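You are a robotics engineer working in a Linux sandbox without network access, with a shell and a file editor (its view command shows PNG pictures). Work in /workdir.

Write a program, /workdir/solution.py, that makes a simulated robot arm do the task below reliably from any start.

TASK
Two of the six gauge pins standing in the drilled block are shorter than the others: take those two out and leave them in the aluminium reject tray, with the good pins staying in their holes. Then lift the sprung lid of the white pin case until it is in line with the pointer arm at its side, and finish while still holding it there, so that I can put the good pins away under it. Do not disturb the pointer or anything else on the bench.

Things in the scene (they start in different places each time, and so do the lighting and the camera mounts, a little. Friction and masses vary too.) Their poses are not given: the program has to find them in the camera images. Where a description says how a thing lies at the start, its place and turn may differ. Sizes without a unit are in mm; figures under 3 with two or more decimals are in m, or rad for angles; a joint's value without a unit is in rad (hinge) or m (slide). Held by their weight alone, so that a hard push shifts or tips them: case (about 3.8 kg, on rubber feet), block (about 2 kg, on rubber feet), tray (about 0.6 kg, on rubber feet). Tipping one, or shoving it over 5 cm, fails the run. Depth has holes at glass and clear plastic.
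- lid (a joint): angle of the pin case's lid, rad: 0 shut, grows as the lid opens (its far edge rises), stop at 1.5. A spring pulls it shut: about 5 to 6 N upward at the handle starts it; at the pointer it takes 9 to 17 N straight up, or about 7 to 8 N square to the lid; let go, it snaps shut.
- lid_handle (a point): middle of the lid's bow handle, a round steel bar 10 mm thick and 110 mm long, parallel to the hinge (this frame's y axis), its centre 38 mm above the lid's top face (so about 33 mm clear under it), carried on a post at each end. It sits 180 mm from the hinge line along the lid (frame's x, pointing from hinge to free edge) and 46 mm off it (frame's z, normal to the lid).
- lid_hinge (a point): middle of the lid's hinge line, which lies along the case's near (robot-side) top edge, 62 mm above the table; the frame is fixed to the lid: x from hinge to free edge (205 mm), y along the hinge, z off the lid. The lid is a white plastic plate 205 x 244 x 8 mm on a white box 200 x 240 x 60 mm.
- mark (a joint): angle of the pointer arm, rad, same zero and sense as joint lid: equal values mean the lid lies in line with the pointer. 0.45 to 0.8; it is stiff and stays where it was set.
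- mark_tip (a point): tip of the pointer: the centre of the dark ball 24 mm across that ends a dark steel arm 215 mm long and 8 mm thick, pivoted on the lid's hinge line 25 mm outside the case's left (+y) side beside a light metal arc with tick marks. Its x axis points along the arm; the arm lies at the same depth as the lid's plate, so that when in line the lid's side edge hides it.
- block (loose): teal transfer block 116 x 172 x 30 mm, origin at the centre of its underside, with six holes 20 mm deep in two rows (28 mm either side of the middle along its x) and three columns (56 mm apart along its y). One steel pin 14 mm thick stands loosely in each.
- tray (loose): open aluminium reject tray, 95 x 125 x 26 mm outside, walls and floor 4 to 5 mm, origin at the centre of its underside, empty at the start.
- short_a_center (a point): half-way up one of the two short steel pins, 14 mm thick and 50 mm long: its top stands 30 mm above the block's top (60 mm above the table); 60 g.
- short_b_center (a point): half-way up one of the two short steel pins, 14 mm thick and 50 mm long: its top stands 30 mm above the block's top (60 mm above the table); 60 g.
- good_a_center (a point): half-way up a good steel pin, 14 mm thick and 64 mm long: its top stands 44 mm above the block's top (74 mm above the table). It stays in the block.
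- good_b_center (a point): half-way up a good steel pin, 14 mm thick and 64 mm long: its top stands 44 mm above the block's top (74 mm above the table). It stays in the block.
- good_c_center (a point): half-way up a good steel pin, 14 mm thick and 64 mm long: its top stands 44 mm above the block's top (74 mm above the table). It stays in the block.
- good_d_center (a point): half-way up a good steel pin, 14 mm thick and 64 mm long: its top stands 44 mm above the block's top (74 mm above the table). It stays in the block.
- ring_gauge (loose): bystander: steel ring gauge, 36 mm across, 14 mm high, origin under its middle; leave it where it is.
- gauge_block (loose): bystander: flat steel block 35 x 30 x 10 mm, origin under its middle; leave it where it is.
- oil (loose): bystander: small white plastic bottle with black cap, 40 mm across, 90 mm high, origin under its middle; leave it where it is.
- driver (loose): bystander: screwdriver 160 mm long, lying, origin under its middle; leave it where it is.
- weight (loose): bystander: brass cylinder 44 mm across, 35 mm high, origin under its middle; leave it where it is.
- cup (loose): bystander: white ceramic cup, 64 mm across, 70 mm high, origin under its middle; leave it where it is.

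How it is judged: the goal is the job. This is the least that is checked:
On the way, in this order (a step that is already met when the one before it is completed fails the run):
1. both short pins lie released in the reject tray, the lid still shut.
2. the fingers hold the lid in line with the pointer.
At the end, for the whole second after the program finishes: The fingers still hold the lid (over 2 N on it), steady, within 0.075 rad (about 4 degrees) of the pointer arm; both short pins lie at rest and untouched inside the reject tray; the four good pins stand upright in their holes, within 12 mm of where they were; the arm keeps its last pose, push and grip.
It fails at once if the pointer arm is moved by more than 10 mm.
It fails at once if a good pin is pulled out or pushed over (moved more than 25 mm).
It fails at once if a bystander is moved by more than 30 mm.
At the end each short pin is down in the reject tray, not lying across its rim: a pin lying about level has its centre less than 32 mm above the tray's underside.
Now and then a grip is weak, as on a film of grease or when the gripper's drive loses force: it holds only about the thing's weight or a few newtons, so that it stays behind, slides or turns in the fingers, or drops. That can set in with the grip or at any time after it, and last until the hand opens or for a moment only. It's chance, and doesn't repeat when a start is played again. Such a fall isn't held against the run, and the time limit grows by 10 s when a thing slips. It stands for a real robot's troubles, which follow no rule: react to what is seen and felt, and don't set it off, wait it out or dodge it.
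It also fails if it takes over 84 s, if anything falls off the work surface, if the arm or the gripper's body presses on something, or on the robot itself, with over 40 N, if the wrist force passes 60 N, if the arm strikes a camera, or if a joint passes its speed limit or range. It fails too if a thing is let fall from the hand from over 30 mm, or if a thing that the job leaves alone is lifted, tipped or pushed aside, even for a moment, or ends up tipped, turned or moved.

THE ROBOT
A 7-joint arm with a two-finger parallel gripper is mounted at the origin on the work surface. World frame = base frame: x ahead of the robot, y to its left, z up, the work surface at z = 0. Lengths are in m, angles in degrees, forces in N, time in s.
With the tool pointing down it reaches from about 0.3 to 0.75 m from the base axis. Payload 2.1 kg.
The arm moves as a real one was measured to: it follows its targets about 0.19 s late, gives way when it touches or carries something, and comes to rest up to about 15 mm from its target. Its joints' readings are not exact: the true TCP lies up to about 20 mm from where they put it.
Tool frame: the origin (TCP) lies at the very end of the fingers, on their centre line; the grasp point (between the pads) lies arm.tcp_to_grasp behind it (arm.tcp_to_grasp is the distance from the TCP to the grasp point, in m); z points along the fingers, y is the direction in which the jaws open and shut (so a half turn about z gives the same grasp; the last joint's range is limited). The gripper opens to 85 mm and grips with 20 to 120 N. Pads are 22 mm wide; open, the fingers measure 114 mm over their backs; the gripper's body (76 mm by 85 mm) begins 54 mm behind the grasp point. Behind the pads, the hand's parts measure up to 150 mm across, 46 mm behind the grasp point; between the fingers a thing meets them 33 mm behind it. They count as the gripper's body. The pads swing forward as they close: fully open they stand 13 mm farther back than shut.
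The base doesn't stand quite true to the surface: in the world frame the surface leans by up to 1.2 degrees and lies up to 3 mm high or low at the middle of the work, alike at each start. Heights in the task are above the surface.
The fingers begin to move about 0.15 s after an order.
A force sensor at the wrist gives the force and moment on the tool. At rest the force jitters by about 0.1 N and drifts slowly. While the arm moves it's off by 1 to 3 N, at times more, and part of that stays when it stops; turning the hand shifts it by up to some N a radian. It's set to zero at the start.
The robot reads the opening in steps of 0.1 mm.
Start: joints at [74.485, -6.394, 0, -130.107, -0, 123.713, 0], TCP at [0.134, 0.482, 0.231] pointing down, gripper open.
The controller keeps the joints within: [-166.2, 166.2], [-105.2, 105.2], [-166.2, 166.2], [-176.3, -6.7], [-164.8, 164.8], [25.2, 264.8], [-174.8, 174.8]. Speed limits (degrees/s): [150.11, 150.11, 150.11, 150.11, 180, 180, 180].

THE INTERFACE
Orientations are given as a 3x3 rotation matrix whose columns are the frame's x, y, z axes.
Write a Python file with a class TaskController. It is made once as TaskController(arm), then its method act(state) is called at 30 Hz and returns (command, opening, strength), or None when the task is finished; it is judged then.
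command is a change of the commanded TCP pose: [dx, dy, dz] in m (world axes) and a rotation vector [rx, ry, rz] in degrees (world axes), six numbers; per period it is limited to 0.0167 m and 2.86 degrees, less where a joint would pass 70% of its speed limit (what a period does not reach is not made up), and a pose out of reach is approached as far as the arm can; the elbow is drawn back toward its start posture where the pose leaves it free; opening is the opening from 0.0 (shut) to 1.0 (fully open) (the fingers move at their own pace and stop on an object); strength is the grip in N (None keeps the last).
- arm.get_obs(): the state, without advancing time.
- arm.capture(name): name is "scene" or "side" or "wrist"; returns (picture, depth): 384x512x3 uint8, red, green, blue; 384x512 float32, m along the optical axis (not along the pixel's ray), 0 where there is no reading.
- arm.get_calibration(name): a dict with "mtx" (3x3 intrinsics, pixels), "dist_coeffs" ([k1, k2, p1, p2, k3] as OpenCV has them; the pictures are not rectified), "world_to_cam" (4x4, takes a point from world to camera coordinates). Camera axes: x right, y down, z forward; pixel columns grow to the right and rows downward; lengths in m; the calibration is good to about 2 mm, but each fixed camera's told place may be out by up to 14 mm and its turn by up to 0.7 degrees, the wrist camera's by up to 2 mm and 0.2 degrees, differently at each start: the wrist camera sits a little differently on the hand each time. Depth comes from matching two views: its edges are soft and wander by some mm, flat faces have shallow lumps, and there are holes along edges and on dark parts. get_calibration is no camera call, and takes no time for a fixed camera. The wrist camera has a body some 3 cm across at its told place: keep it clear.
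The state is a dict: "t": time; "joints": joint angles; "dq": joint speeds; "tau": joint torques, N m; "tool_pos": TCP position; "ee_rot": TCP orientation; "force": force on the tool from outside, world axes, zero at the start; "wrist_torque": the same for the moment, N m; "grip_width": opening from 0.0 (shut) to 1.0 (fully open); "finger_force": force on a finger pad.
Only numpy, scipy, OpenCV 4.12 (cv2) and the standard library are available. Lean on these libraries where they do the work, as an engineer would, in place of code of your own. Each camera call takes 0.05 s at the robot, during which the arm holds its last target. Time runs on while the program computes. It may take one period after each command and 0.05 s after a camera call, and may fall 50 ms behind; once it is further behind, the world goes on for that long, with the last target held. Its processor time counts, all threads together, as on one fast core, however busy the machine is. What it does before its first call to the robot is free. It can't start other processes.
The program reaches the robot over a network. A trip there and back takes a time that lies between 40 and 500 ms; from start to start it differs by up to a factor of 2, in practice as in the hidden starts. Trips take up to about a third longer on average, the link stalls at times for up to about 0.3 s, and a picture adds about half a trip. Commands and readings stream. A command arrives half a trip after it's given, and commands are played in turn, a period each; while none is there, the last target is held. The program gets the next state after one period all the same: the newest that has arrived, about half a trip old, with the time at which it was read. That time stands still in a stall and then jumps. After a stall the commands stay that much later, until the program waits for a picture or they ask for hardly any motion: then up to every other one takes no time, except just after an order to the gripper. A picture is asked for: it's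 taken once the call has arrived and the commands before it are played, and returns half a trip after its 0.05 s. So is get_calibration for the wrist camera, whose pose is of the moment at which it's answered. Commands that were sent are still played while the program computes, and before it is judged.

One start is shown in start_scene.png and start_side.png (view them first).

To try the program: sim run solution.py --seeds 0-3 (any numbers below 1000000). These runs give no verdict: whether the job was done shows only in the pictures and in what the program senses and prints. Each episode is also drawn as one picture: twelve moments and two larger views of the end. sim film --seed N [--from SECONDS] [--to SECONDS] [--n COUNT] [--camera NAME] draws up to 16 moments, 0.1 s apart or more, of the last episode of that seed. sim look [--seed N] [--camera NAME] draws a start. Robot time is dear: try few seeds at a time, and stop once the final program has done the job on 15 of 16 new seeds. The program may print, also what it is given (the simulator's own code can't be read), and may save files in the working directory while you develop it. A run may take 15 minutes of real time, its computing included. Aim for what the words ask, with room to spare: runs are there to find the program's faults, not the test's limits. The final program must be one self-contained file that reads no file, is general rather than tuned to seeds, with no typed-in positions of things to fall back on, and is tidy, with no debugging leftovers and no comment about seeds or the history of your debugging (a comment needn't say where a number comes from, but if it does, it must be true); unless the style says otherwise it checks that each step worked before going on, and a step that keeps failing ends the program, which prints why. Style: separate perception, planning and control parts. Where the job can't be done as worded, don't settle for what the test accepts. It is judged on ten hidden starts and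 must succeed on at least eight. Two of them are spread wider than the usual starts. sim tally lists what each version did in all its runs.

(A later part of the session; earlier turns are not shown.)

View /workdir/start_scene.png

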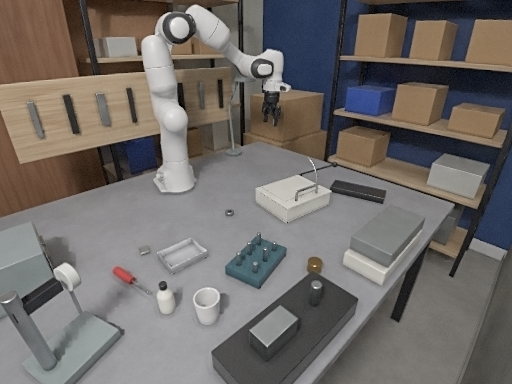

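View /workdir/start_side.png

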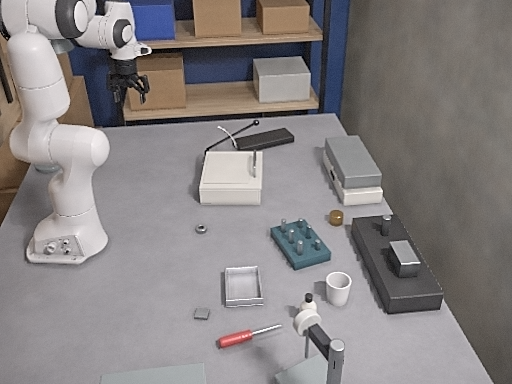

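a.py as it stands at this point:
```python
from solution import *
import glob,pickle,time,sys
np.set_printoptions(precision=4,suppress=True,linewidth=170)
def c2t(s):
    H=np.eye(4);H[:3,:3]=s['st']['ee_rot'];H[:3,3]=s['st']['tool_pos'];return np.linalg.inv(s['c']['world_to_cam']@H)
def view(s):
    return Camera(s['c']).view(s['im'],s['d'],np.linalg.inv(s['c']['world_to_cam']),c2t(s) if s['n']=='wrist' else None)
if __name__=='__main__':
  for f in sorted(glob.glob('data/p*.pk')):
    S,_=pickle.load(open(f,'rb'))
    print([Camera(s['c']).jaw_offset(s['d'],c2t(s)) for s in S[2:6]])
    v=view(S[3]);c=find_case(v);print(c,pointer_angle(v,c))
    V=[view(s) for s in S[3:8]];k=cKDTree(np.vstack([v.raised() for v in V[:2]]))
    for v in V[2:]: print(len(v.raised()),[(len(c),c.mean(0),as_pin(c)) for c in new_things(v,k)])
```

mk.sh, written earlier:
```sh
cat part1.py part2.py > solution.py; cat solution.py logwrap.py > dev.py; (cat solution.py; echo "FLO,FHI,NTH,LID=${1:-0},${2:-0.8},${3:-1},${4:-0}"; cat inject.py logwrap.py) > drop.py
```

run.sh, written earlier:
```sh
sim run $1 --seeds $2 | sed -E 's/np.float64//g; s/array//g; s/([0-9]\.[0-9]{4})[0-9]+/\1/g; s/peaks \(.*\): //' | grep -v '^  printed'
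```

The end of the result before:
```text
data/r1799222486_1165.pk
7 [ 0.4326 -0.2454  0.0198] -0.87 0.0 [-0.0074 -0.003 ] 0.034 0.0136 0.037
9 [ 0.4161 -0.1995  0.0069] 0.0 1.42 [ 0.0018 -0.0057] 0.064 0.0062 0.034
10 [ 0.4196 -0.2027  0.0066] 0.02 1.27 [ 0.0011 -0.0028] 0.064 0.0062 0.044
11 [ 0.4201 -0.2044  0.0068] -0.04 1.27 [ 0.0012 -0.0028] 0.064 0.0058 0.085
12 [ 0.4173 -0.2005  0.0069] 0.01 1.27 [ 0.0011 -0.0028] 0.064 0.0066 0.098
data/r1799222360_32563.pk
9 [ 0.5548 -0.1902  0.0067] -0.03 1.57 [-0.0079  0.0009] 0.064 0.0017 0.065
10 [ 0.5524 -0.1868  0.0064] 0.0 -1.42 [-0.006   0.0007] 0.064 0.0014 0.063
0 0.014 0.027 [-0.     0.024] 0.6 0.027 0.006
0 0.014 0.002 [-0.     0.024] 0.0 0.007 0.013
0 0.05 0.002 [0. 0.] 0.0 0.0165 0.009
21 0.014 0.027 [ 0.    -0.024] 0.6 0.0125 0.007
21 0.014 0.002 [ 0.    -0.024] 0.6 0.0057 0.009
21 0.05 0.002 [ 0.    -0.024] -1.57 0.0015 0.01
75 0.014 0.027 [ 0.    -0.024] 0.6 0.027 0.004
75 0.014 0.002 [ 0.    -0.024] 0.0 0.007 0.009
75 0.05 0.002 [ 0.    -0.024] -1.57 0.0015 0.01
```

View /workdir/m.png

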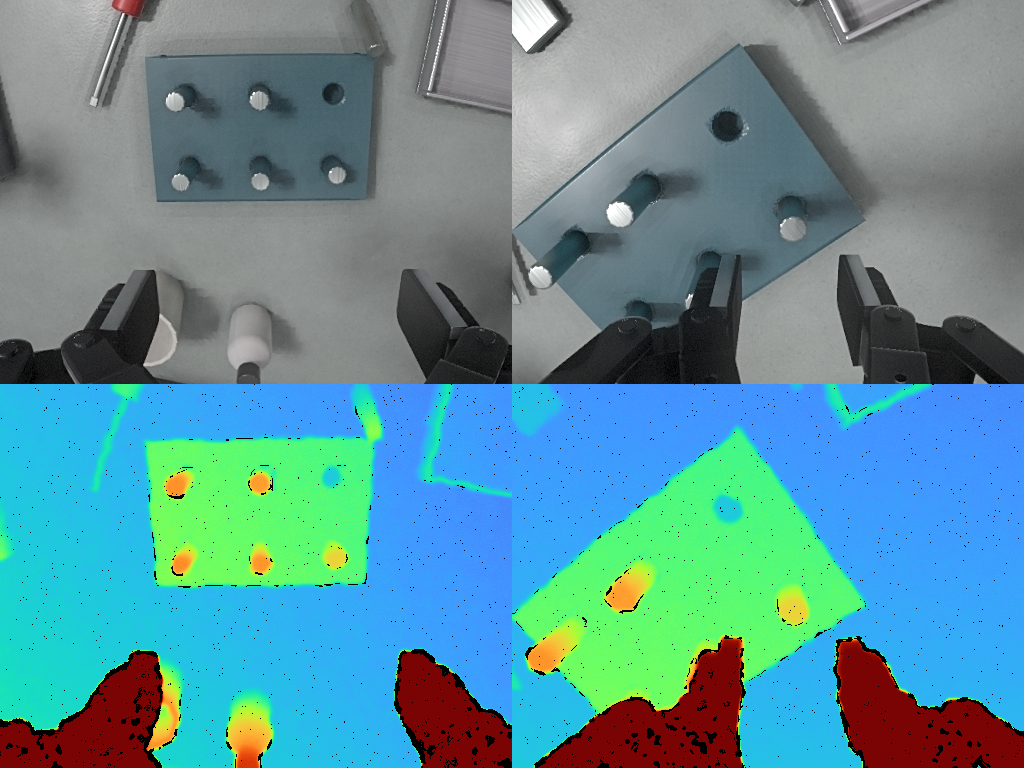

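```bash
cd /workdir; python3 -m pyflakes solution.py 2>/dev/null; md5sum solution.py; sim run solution.py --seeds 41000-41007 | sed -E 's/peaks \(.*\): //' | grep -v '^  printed'
```

```text
22641055689671fb9479c2212f758a29  solution.py
seed 41000: ran (42.25 s, 0.88 s of it while the program computed)
  {'wrist_N': 11.26, 'joint_speed': 0.35}
    [  7.5 s] found everything; the pointer stands at 0.734 rad
    [ 18.3 s] 1 pin(s) in the tray
    [ 29.6 s] 2 pin(s) in the tray
    [ 40.9 s] holding the lid at 0.728 rad
seed 41001: ran (40.96 s, 0.96 s of it while the program computed)
  {'wrist_N': 11.73, 'joint_speed': 0.51}
    [  7.3 s] found everything; the pointer stands at 0.737 rad
    [ 17.4 s] 1 pin(s) in the tray
    [ 29.1 s] 2 pin(s) in the tray
    [ 39.6 s] holding the lid at 0.734 rad
seed 41002: ran (41.75 s, 0.94 s of it while the program computed)
  {'wrist_N': 13.31, 'joint_speed': 0.37}
    [  7.3 s] found everything; the pointer stands at 0.585 rad
    [ 18.8 s] 1 pin(s) in the tray
    [ 30.4 s] 2 pin(s) in the tray
    [ 40.4 s] holding the lid at 0.582 rad
seed 41003: ran (39.97 s, 0.9 s of it while the program computed)
  {'wrist_N': 11.86, 'joint_speed': 0.38}
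    [  7.1 s] found everything; the pointer stands at 0.787 rad
    [ 17.3 s] 1 pin(s) in the tray
    [ 28.3 s] 2 pin(s) in the tray
    [ 38.6 s] holding the lid at 0.781 rad
seed 41004: ran (41.68 s, 0.99 s of it while the program computed)
  {'wrist_N': 13.01, 'joint_speed': 0.44}
    [  8.5 s] found everything; the pointer stands at 0.615 rad
    [ 18.5 s] 1 pin(s) in the tray
    [ 29.8 s] 2 pin(s) in the tray
    [ 40.3 s] holding the lid at 0.610 rad
seed 41005: ran (42.88 s, 0.92 s of it while the program computed)
  {'wrist_N': 11.07, 'joint_speed': 0.45}
    [  8.4 s] found everything; the pointer stands at 0.778 rad
    [ 18.5 s] 1 pin(s) in the tray
    [ 30.2 s] 2 pin(s) in the tray
    [ 41.5 s] holding the lid at 0.775 rad
seed 41006: ran (39.48 s, 0.95 s of it while the program computed)
  {'wrist_N': 13.2, 'joint_speed': 0.37}
    [  6.9 s] found everything; the pointer stands at 0.492 rad
    [ 16.8 s] 1 pin(s) in the tray
    [ 27.7 s] 2 pin(s) in the tray
    [ 38.1 s] holding the lid at 0.491 rad
seed 41007: ran (41.31 s, 1.05 s of it while the program computed)
  {'wrist_N': 10.4, 'joint_speed': 0.47}
    [  7.5 s] found everything; the pointer stands at 0.460 rad
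    [ 17.6 s] 1 pin(s) in the tray
    [ 29.4 s] 2 pin(s) in the tray
    [ 39.9 s] holding the lid at 0.459 rad
seed 41000 drawn, picture: /workdir/pics/film_51_41000.png
seed 41001 drawn, picture: /workdir/pics/film_51_41001.png
seed 41002 drawn, picture: /workdir/pics/film_51_41002.png
seed 41003 drawn, picture: /workdir/pics/film_51_41003.png
seed 41004 drawn, picture: /workdir/pics/film_51_41004.png
seed 41005 drawn, picture: /workdir/pics/film_51_41005.png
seed 41006 drawn, picture: /workdir/pics/film_51_41006.png
seed 41007 drawn, picture: /workdir/pics/film_51_41007.png
8 run
```

```bash
cd /workdir; cat > ends.py <<'E'
import cv2,sys,numpy as np
I=[cv2.resize(cv2.imread(f)[745:1045,760:1060],None,fx=1.7,fy=1.7,interpolation=cv2.INTER_CUBIC) for f in sys.argv[1:]]
while len(I)%4: I.append(I[0]*0)
cv2.imwrite('m.png',np.vstack([np.hstack(I[i:i+4]) for i in range(0,len(I),4)]))
E
python3 ends.py pics/film_51_4100*.png
cat > c.py <<'E'
# independent check of lid against pointer, in the fixed side camera's colour picture only
from a import *
T=[]
for f in sorted(glob.glob('data/r17992222*.pk')+glob.glob('data/r17992220*.pk')+glob.glob('data/r17992224*.pk')):
    S,L=pickle.load(open(f,'rb'))
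    if L[-1][0]['finger_force']<30: continue
    v=view(S[3]);c=find_case(v);m=pointer_angle(v,c)
    s=S[-2];sv=view(S[2]);A=sv.surface.axes(c.yaw);W=s['c']['world_to_cam']
    def pj(th,p,d=np.zeros(2)):
        H=sv.surface.to_world(c.to_bench([-.1025,0])+d,.062)
        q=H+Rotation.from_rotvec([0,-th,0]).apply(np.array(p,float))@A.T
        return cv2.projectPoints(q@W[:3,:3].T+W[:3,3],np.zeros(3),np.zeros(3),s['c']['mtx'],s['c']['dist_coeffs'])[0][:,0]
    ball=pj(m,[[.215,.145,.004]])[0]
    # shift so that the predicted ball sits on the ball seen in the first picture
    g=cv2.GaussianBlur(cv2.cvtColor(S[2]['im'],cv2.COLOR_RGB2GRAY).astype(float),(0,0),1.8);x,y=ball.round().astype(int)
    im=np.hstack([cv2.resize(k['im'][y-25:y+85,x-70:x+30,::-1],None,fx=4,fy=4,interpolation=cv2.INTER_CUBIC) for k in(s,)])
    o=np.array([x-70,y-25])-.5
    cv2.circle(im,tuple(((ball-o)*4).astype(int)),14,(0,0,255),1)
    cv2.polylines(im,[((pj(m,[[0,-.122,.008],[.205,-.122,.008],[.205,.122,.008],[0,.122,.008]])-o)*4).astype(np.int32)],True,(0,255,0),1)
    T.append(im)
cv2.imwrite('m2.png',np.vstack([np.hstack(T[:4]),np.hstack(T[4:8])]))
E
python3 c.py
```

View /workdir/m.png

View /workdir/m2.png

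```text
Traceback (most recent call last):
  File "/workdir/c.py", line 21, in <module>
    cv2.imwrite('m2.png',np.vstack([np.hstack(T[:4]),np.hstack(T[4:8])]))
                         ~~~~~~~~~^^^^^^^^^^^^^^^^^^^^^^^^^^^^^^^^^^^^^^
ValueError: all the input array dimensions except for the concatenation axis must match exactly, but along dimension 1, the array at index 0 has size 1600 and the array at index 1 has size 1200
```

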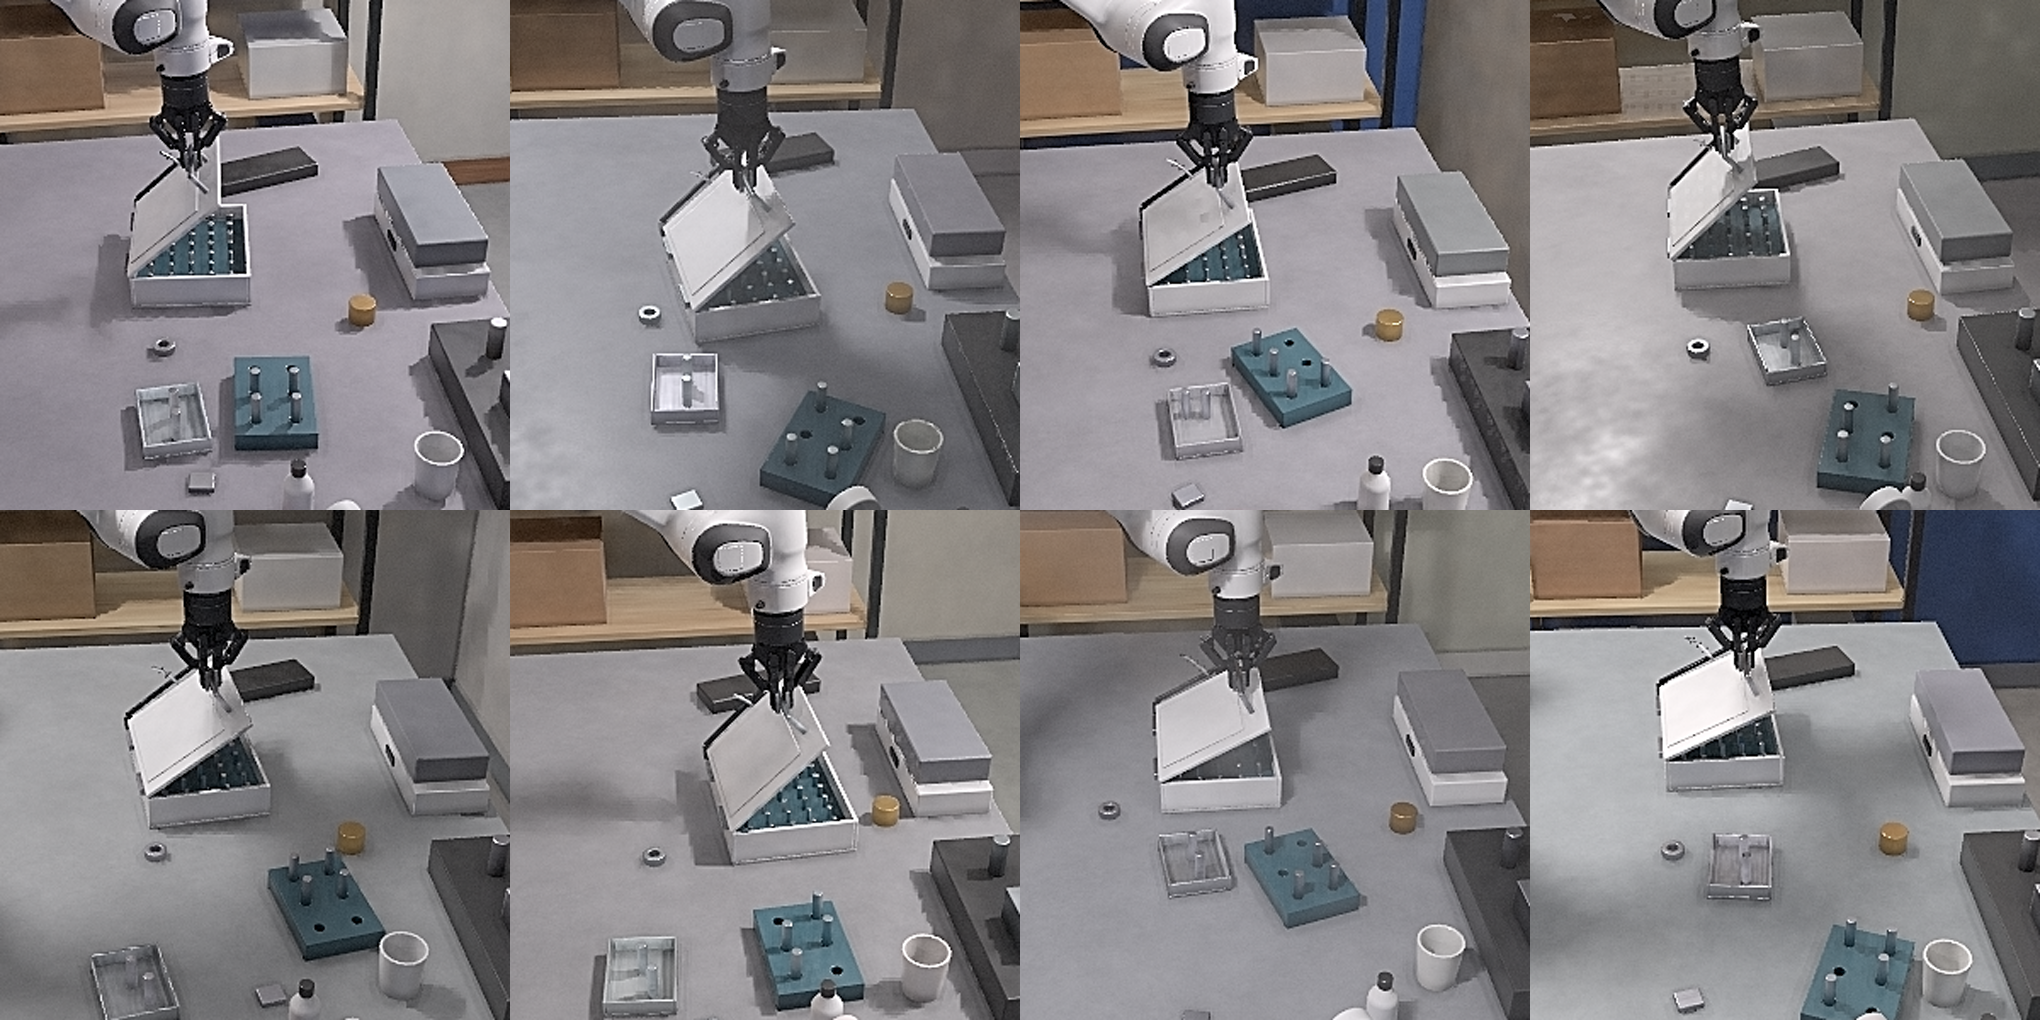

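```text
The path /workdir/m2.png does not exist. Please provide a valid path.
```

```bash
cd /workdir; sed -i 's/np.hstack(T\[:4\]),np.hstack(T\[4:8\])/np.hstack(T[:3]),np.hstack(T[3:6])/' c.py; python3 c.py; sim film --seed 41002 --from 26 --to 30 --n 4 --camera wrist
```

View /workdir/m2.png

```text
picture: /workdir/pics/part_0_41002.png
```

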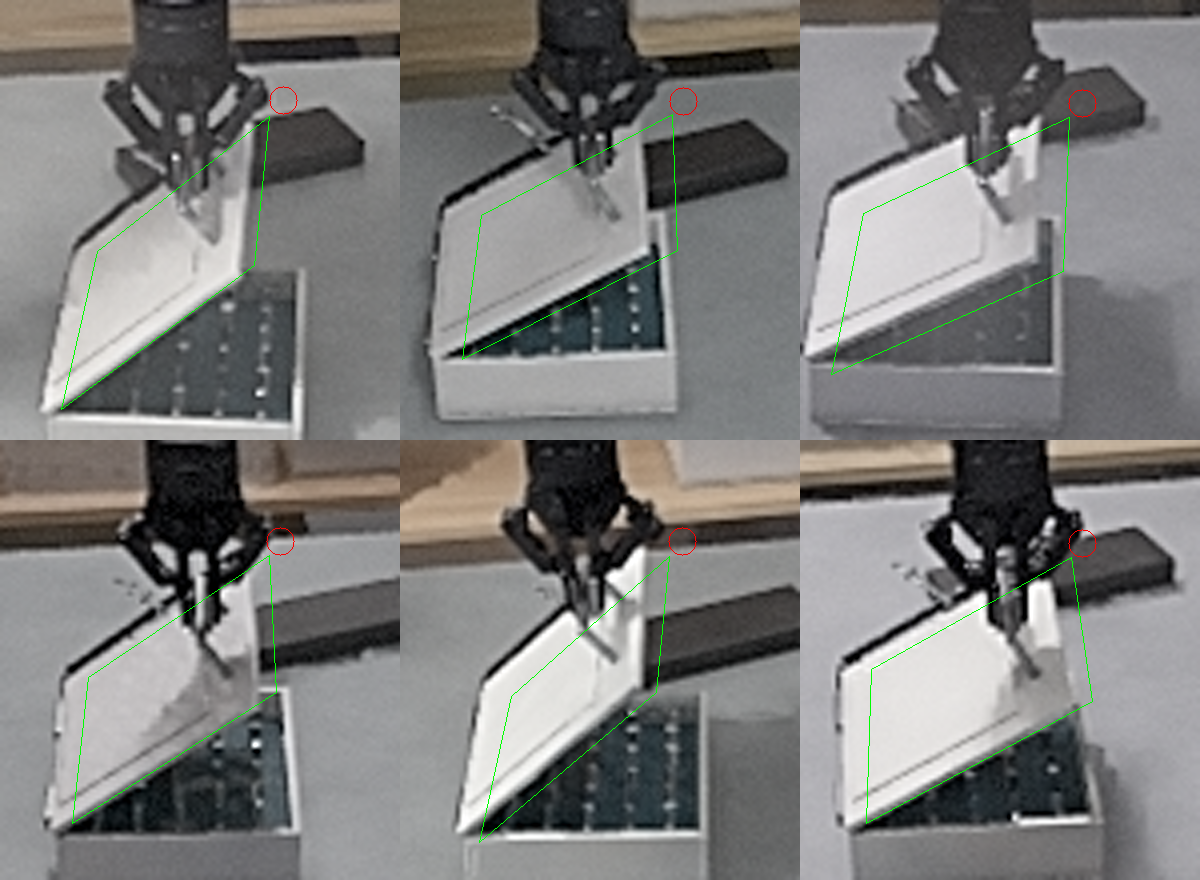

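View /workdir/pics/part_0_41002.png

```bash
cd /workdir; sim run solution.py --seeds 777120-777127 | sed -E 's/peaks \(.*\): //' | grep -v '^  printed'; python3 ends.py pics/film_*_77712*.png
```

View /workdir/m.png

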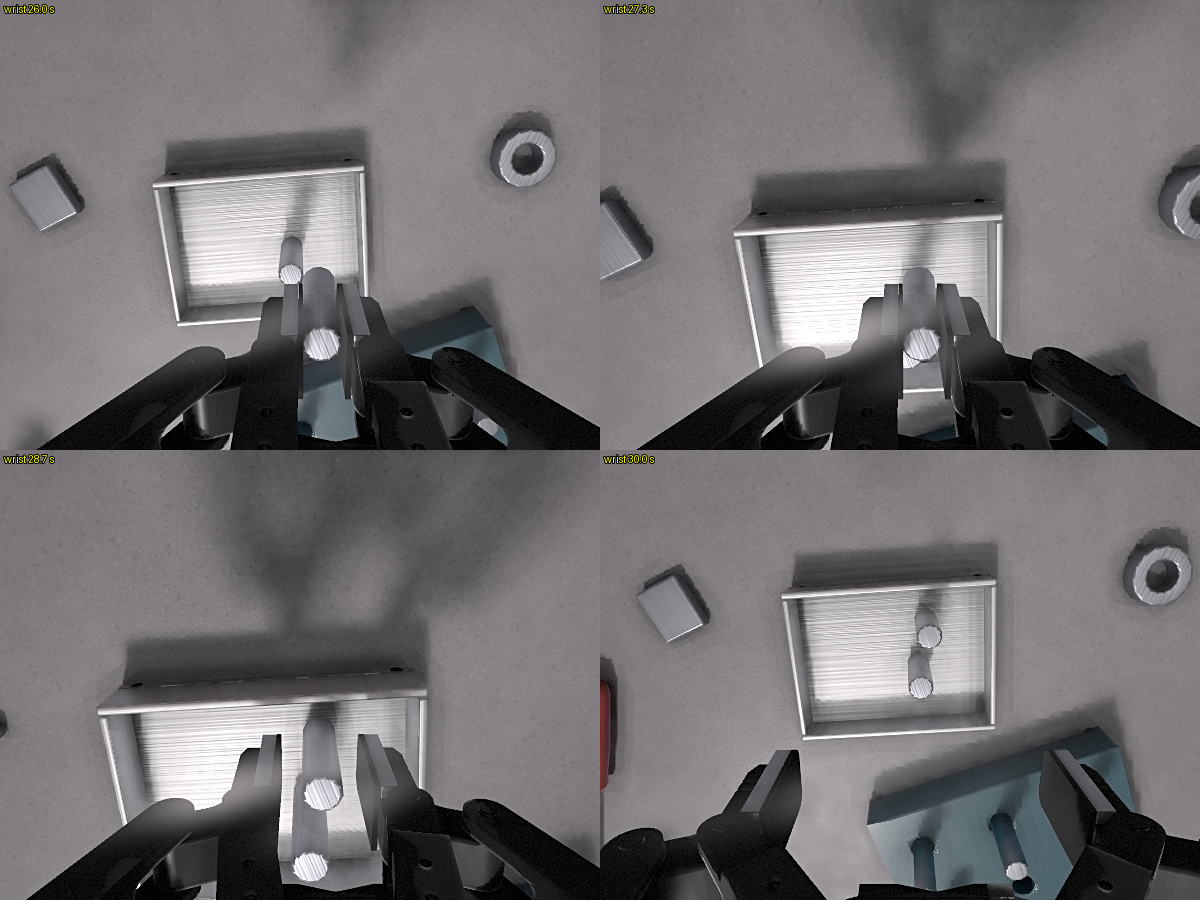

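```text
seed 777120: ran (42.58 s, 1.18 s of it while the program computed)
  {'wrist_N': 11.88, 'joint_speed': 0.45}
    [  7.9 s] found everything; the pointer stands at 0.723 rad
    [ 18.9 s] 1 pin(s) in the tray
    [ 30.4 s] 2 pin(s) in the tray
    [ 41.2 s] holding the lid at 0.721 rad
seed 777121: ran (40.55 s, 0.92 s of it while the program computed)
  {'wrist_N': 12.25, 'joint_speed': 0.41}
    [  6.8 s] found everything; the pointer stands at 0.679 rad
    [ 16.4 s] 1 pin(s) in the tray
    [ 28.3 s] 2 pin(s) in the tray
    [ 39.2 s] holding the lid at 0.675 rad
seed 777122: ran (40.25 s, 1.09 s of it while the program computed)
  {'wrist_N': 10.19, 'joint_speed': 0.36}
    [  7.5 s] found everything; the pointer stands at 0.456 rad
    [ 18.2 s] 1 pin(s) in the tray
    [ 29.4 s] 2 pin(s) in the tray
    [ 38.9 s] holding the lid at 0.454 rad
seed 777123: ran (39.71 s, 1.12 s of it while the program computed)
  {'wrist_N': 12.63, 'joint_speed': 0.38}
    [  7.2 s] found everything; the pointer stands at 0.765 rad
    [ 17.1 s] 1 pin(s) in the tray
    [ 27.8 s] 2 pin(s) in the tray
    [ 38.3 s] holding the lid at 0.759 rad
seed 777124: ran (42.0 s, 0.95 s of it while the program computed)
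  {'wrist_N': 13.61, 'joint_speed': 0.4}
    [  7.9 s] found everything; the pointer stands at 0.623 rad
    [ 18.1 s] 1 pin(s) in the tray
    [ 30.1 s] 2 pin(s) in the tray
    [ 40.6 s] holding the lid at 0.620 rad
seed 777125: ran (41.4 s, 0.94 s of it while the program computed)
  {'wrist_N': 13.28, 'joint_speed': 0.45}
    [  7.6 s] found everything; the pointer stands at 0.631 rad
    [ 18.1 s] 1 pin(s) in the tray
    [ 29.2 s] 2 pin(s) in the tray
    [ 40.0 s] holding the lid at 0.623 rad
seed 777126: ran (40.42 s, 0.95 s of it while the program computed)
  {'wrist_N': 13.38, 'joint_speed': 0.41}
    [  7.5 s] found everything; the pointer stands at 0.644 rad
    [ 17.4 s] 1 pin(s) in the tray
    [ 29.1 s] 2 pin(s) in the tray
    [ 39.1 s] holding the lid at 0.639 rad
seed 777127: ran (41.7 s, 0.96 s of it while the program computed)
  {'wrist_N': 10.15, 'joint_speed': 0.45}
    [  7.7 s] found everything; the pointer stands at 0.509 rad
    [ 17.6 s] 1 pin(s) in the tray
    [ 29.4 s] 2 pin(s) in the tray
    [ 40.3 s] holding the lid at 0.508 rad
seed 777120 drawn, picture: /workdir/pics/film_59_777120.png
seed 777121 drawn, picture: /workdir/pics/film_59_777121.png
seed 777122 drawn, picture: /workdir/pics/film_59_777122.png
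seed 777123 drawn, picture: /workdir/pics/film_59_777123.png
seed 777124 drawn, picture: /workdir/pics/film_59_777124.png
seed 777125 drawn, picture: /workdir/pics/film_59_777125.png
seed 777126 drawn, picture: /workdir/pics/film_59_777126.png
seed 777127 drawn, picture: /workdir/pics/film_59_777127.png
8 run
```

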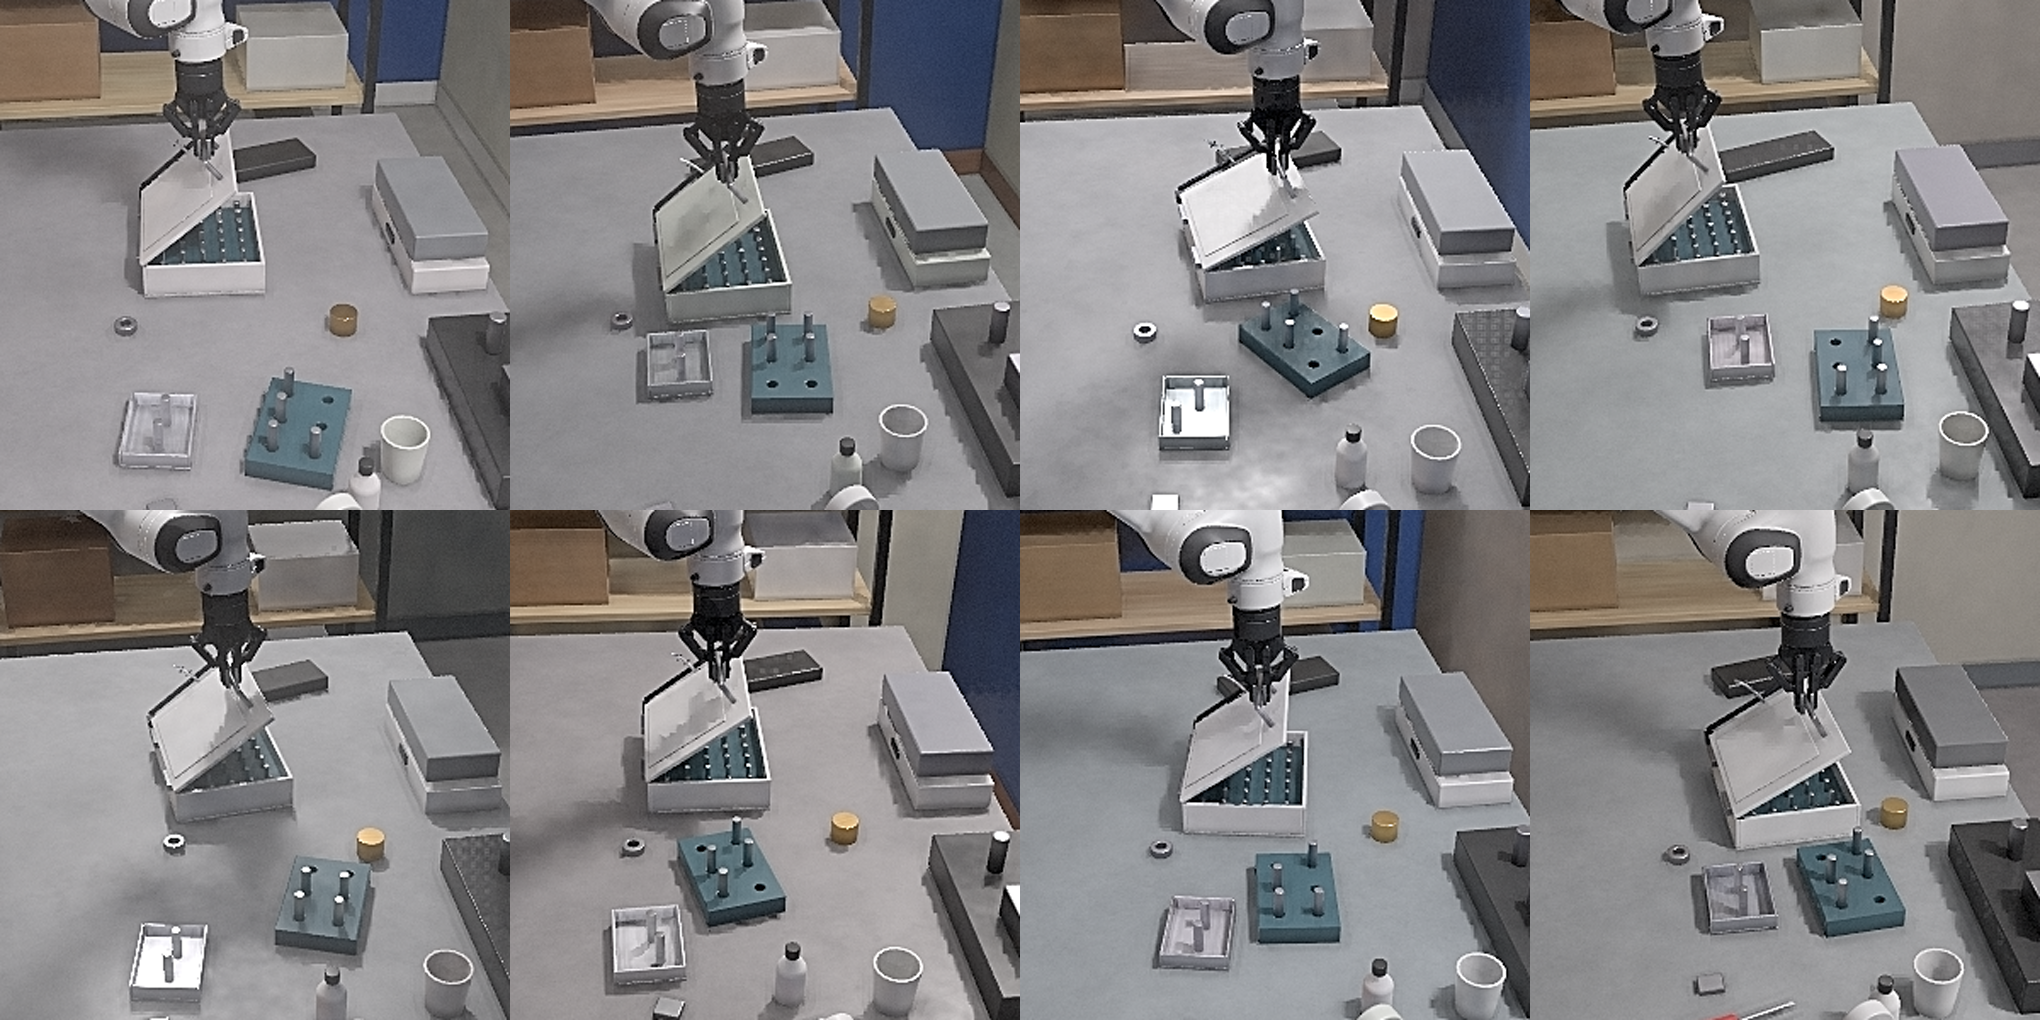

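```bash
cd /workdir; sh mk.sh 0.6 1.3 2 1; md5sum solution.py; sh run.sh drop.py 20-22; python3 ends.py pics/film_*_2[012].png; sim tally; grep -n -i -E "dbg|seed|inject|open\(" solution.py; wc -l solution.py
```

View /workdir/m.png

```text
22641055689671fb9479c2212f758a29  solution.py
seed 20: ran (56.09 s, 1.38 s of it while the program computed)
  {'wrist_N': 11.44, 'joint_speed': 0.47}
    [  8.2 s] found everything; the pointer stands at 0.653 rad
    [ 19.1 s] 1 pin(s) in the tray
    [ 24.6 s] INJECT pin at 0.70
    [ 25.2 s] moving a pin: it slipped out of the fingers
    [ 37.1 s] 2 pin(s) in the tray
    [ 44.1 s] INJECT lid at 1.27
    [ 45.5 s] hold the lid at the pointer: the hold went wrong: jaws at 11.4 mm with 3 N, wrist force 9 N
    [ 54.3 s] holding the lid at 0.650 rad
    data/r1799223271_25538.pk
seed 21: ran (83.42 s, 2.23 s of it while the program computed)
  {'wrist_N': 13.66, 'joint_speed': 0.6}
    [  7.7 s] found everything; the pointer stands at 0.631 rad
    [ 17.9 s] 1 pin(s) in the tray
    [ 23.7 s] INJECT pin at 1.17
    [ 28.4 s] 1 pin(s) in the tray
    [ 31.1 s] moving a pin: from close by there is no pin at [ 0.581 -0.343  0.006]
    [ 42.2 s] moving a pin: the fingers met something on the way down
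    [ 47.3 s] moving a pin: from close by there is no pin at [ 0.581 -0.349  0.006]
    [ 51.6 s] 1 pin(s) in the tray
    [ 61.9 s] the jaws shut to 0.1 mm with 5 N
    [ 62.6 s] moving a pin: no firm grip
    [ 78.3 s] 2 pin(s) in the tray
    data/r1799223271_25537.pk
seed 22: ran (56.03 s, 1.23 s of it while the program computed)
  {'wrist_N': 11.02, 'joint_speed': 0.37}
    [  7.6 s] found everything; the pointer stands at 0.686 rad
    [ 12.8 s] moving a pin: it slipped out of the fingers
    [ 20.0 s] INJECT pin at 1.03
    [ 24.7 s] 1 pin(s) in the tray
    [ 35.1 s] 2 pin(s) in the tray
    [ 44.4 s] INJECT lid at 3.43
    [ 45.3 s] hold the lid at the pointer: the hold went wrong: jaws at 12.6 mm with 3 N, wrist force 10 N
    [ 54.3 s] holding the lid at 0.683 rad
    data/r1799223271_25539.pk
3 run
versions 1-1: 2 runs
version 2, snap.py: 12 runs, on seeds 2-13; peak wrist force 0 N, highest fall 0 mm, largest shift of a thing to be left alone 0 mm
version 3, dev.py: 2 runs, on seeds 0-1; peak wrist force 4 N, highest fall 0 mm, largest shift of a thing to be left alone 0 mm
version 4, dev.py: 3 runs, on seeds 0-2; peak wrist force 23 N, highest fall 0 mm, largest shift of a thing to be left alone 3 mm
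version 5, drop.py: 4 runs, on seeds 2-5; peak wrist force 13 N, highest fall 36 mm, largest shift of a thing to be left alone 0 mm
version 6, drop.py: 4 runs, on seeds 3-6; peak wrist force 12 N, highest fall 44 mm, largest shift of a thing to be left alone 0 mm
version 7, drop.py: 4 runs, on seeds 7-10; peak wrist force 14 N, highest fall 30 mm, largest shift of a thing to be left alone 0 mm
version 8, drop.py: 6 runs, on seeds 10-15; peak wrist force 14 N, highest fall 54 mm, largest shift of a thing to be left alone 0 mm
version 9, drop.py: 1 runs, on seeds 14; peak wrist force 14 N, highest fall 45 mm, largest shift of a thing to be left alone 0 mm
version 10, drop.py: 4 runs, on seeds 16-19; peak wrist force 26 N, highest fall 46 mm, largest shift of a thing to be left alone 0 mm
version 11, drop.py: 1 runs, on seeds 16; peak wrist force 14 N, highest fall 11 mm, largest shift of a thing to be left alone 0 mm
version 12, solution.py as it stands: 16 runs, on seeds 41000-41007,777120-777127; peak wrist force 14 N, highest fall 0 mm, largest shift of a thing to be left alone 0 mm
version 13, drop.py: 3 runs, on seeds 20-22; peak wrist force 14 N, highest fall 35 mm, largest shift of a thing to be left alone 68 mm
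1168 solution.py
```

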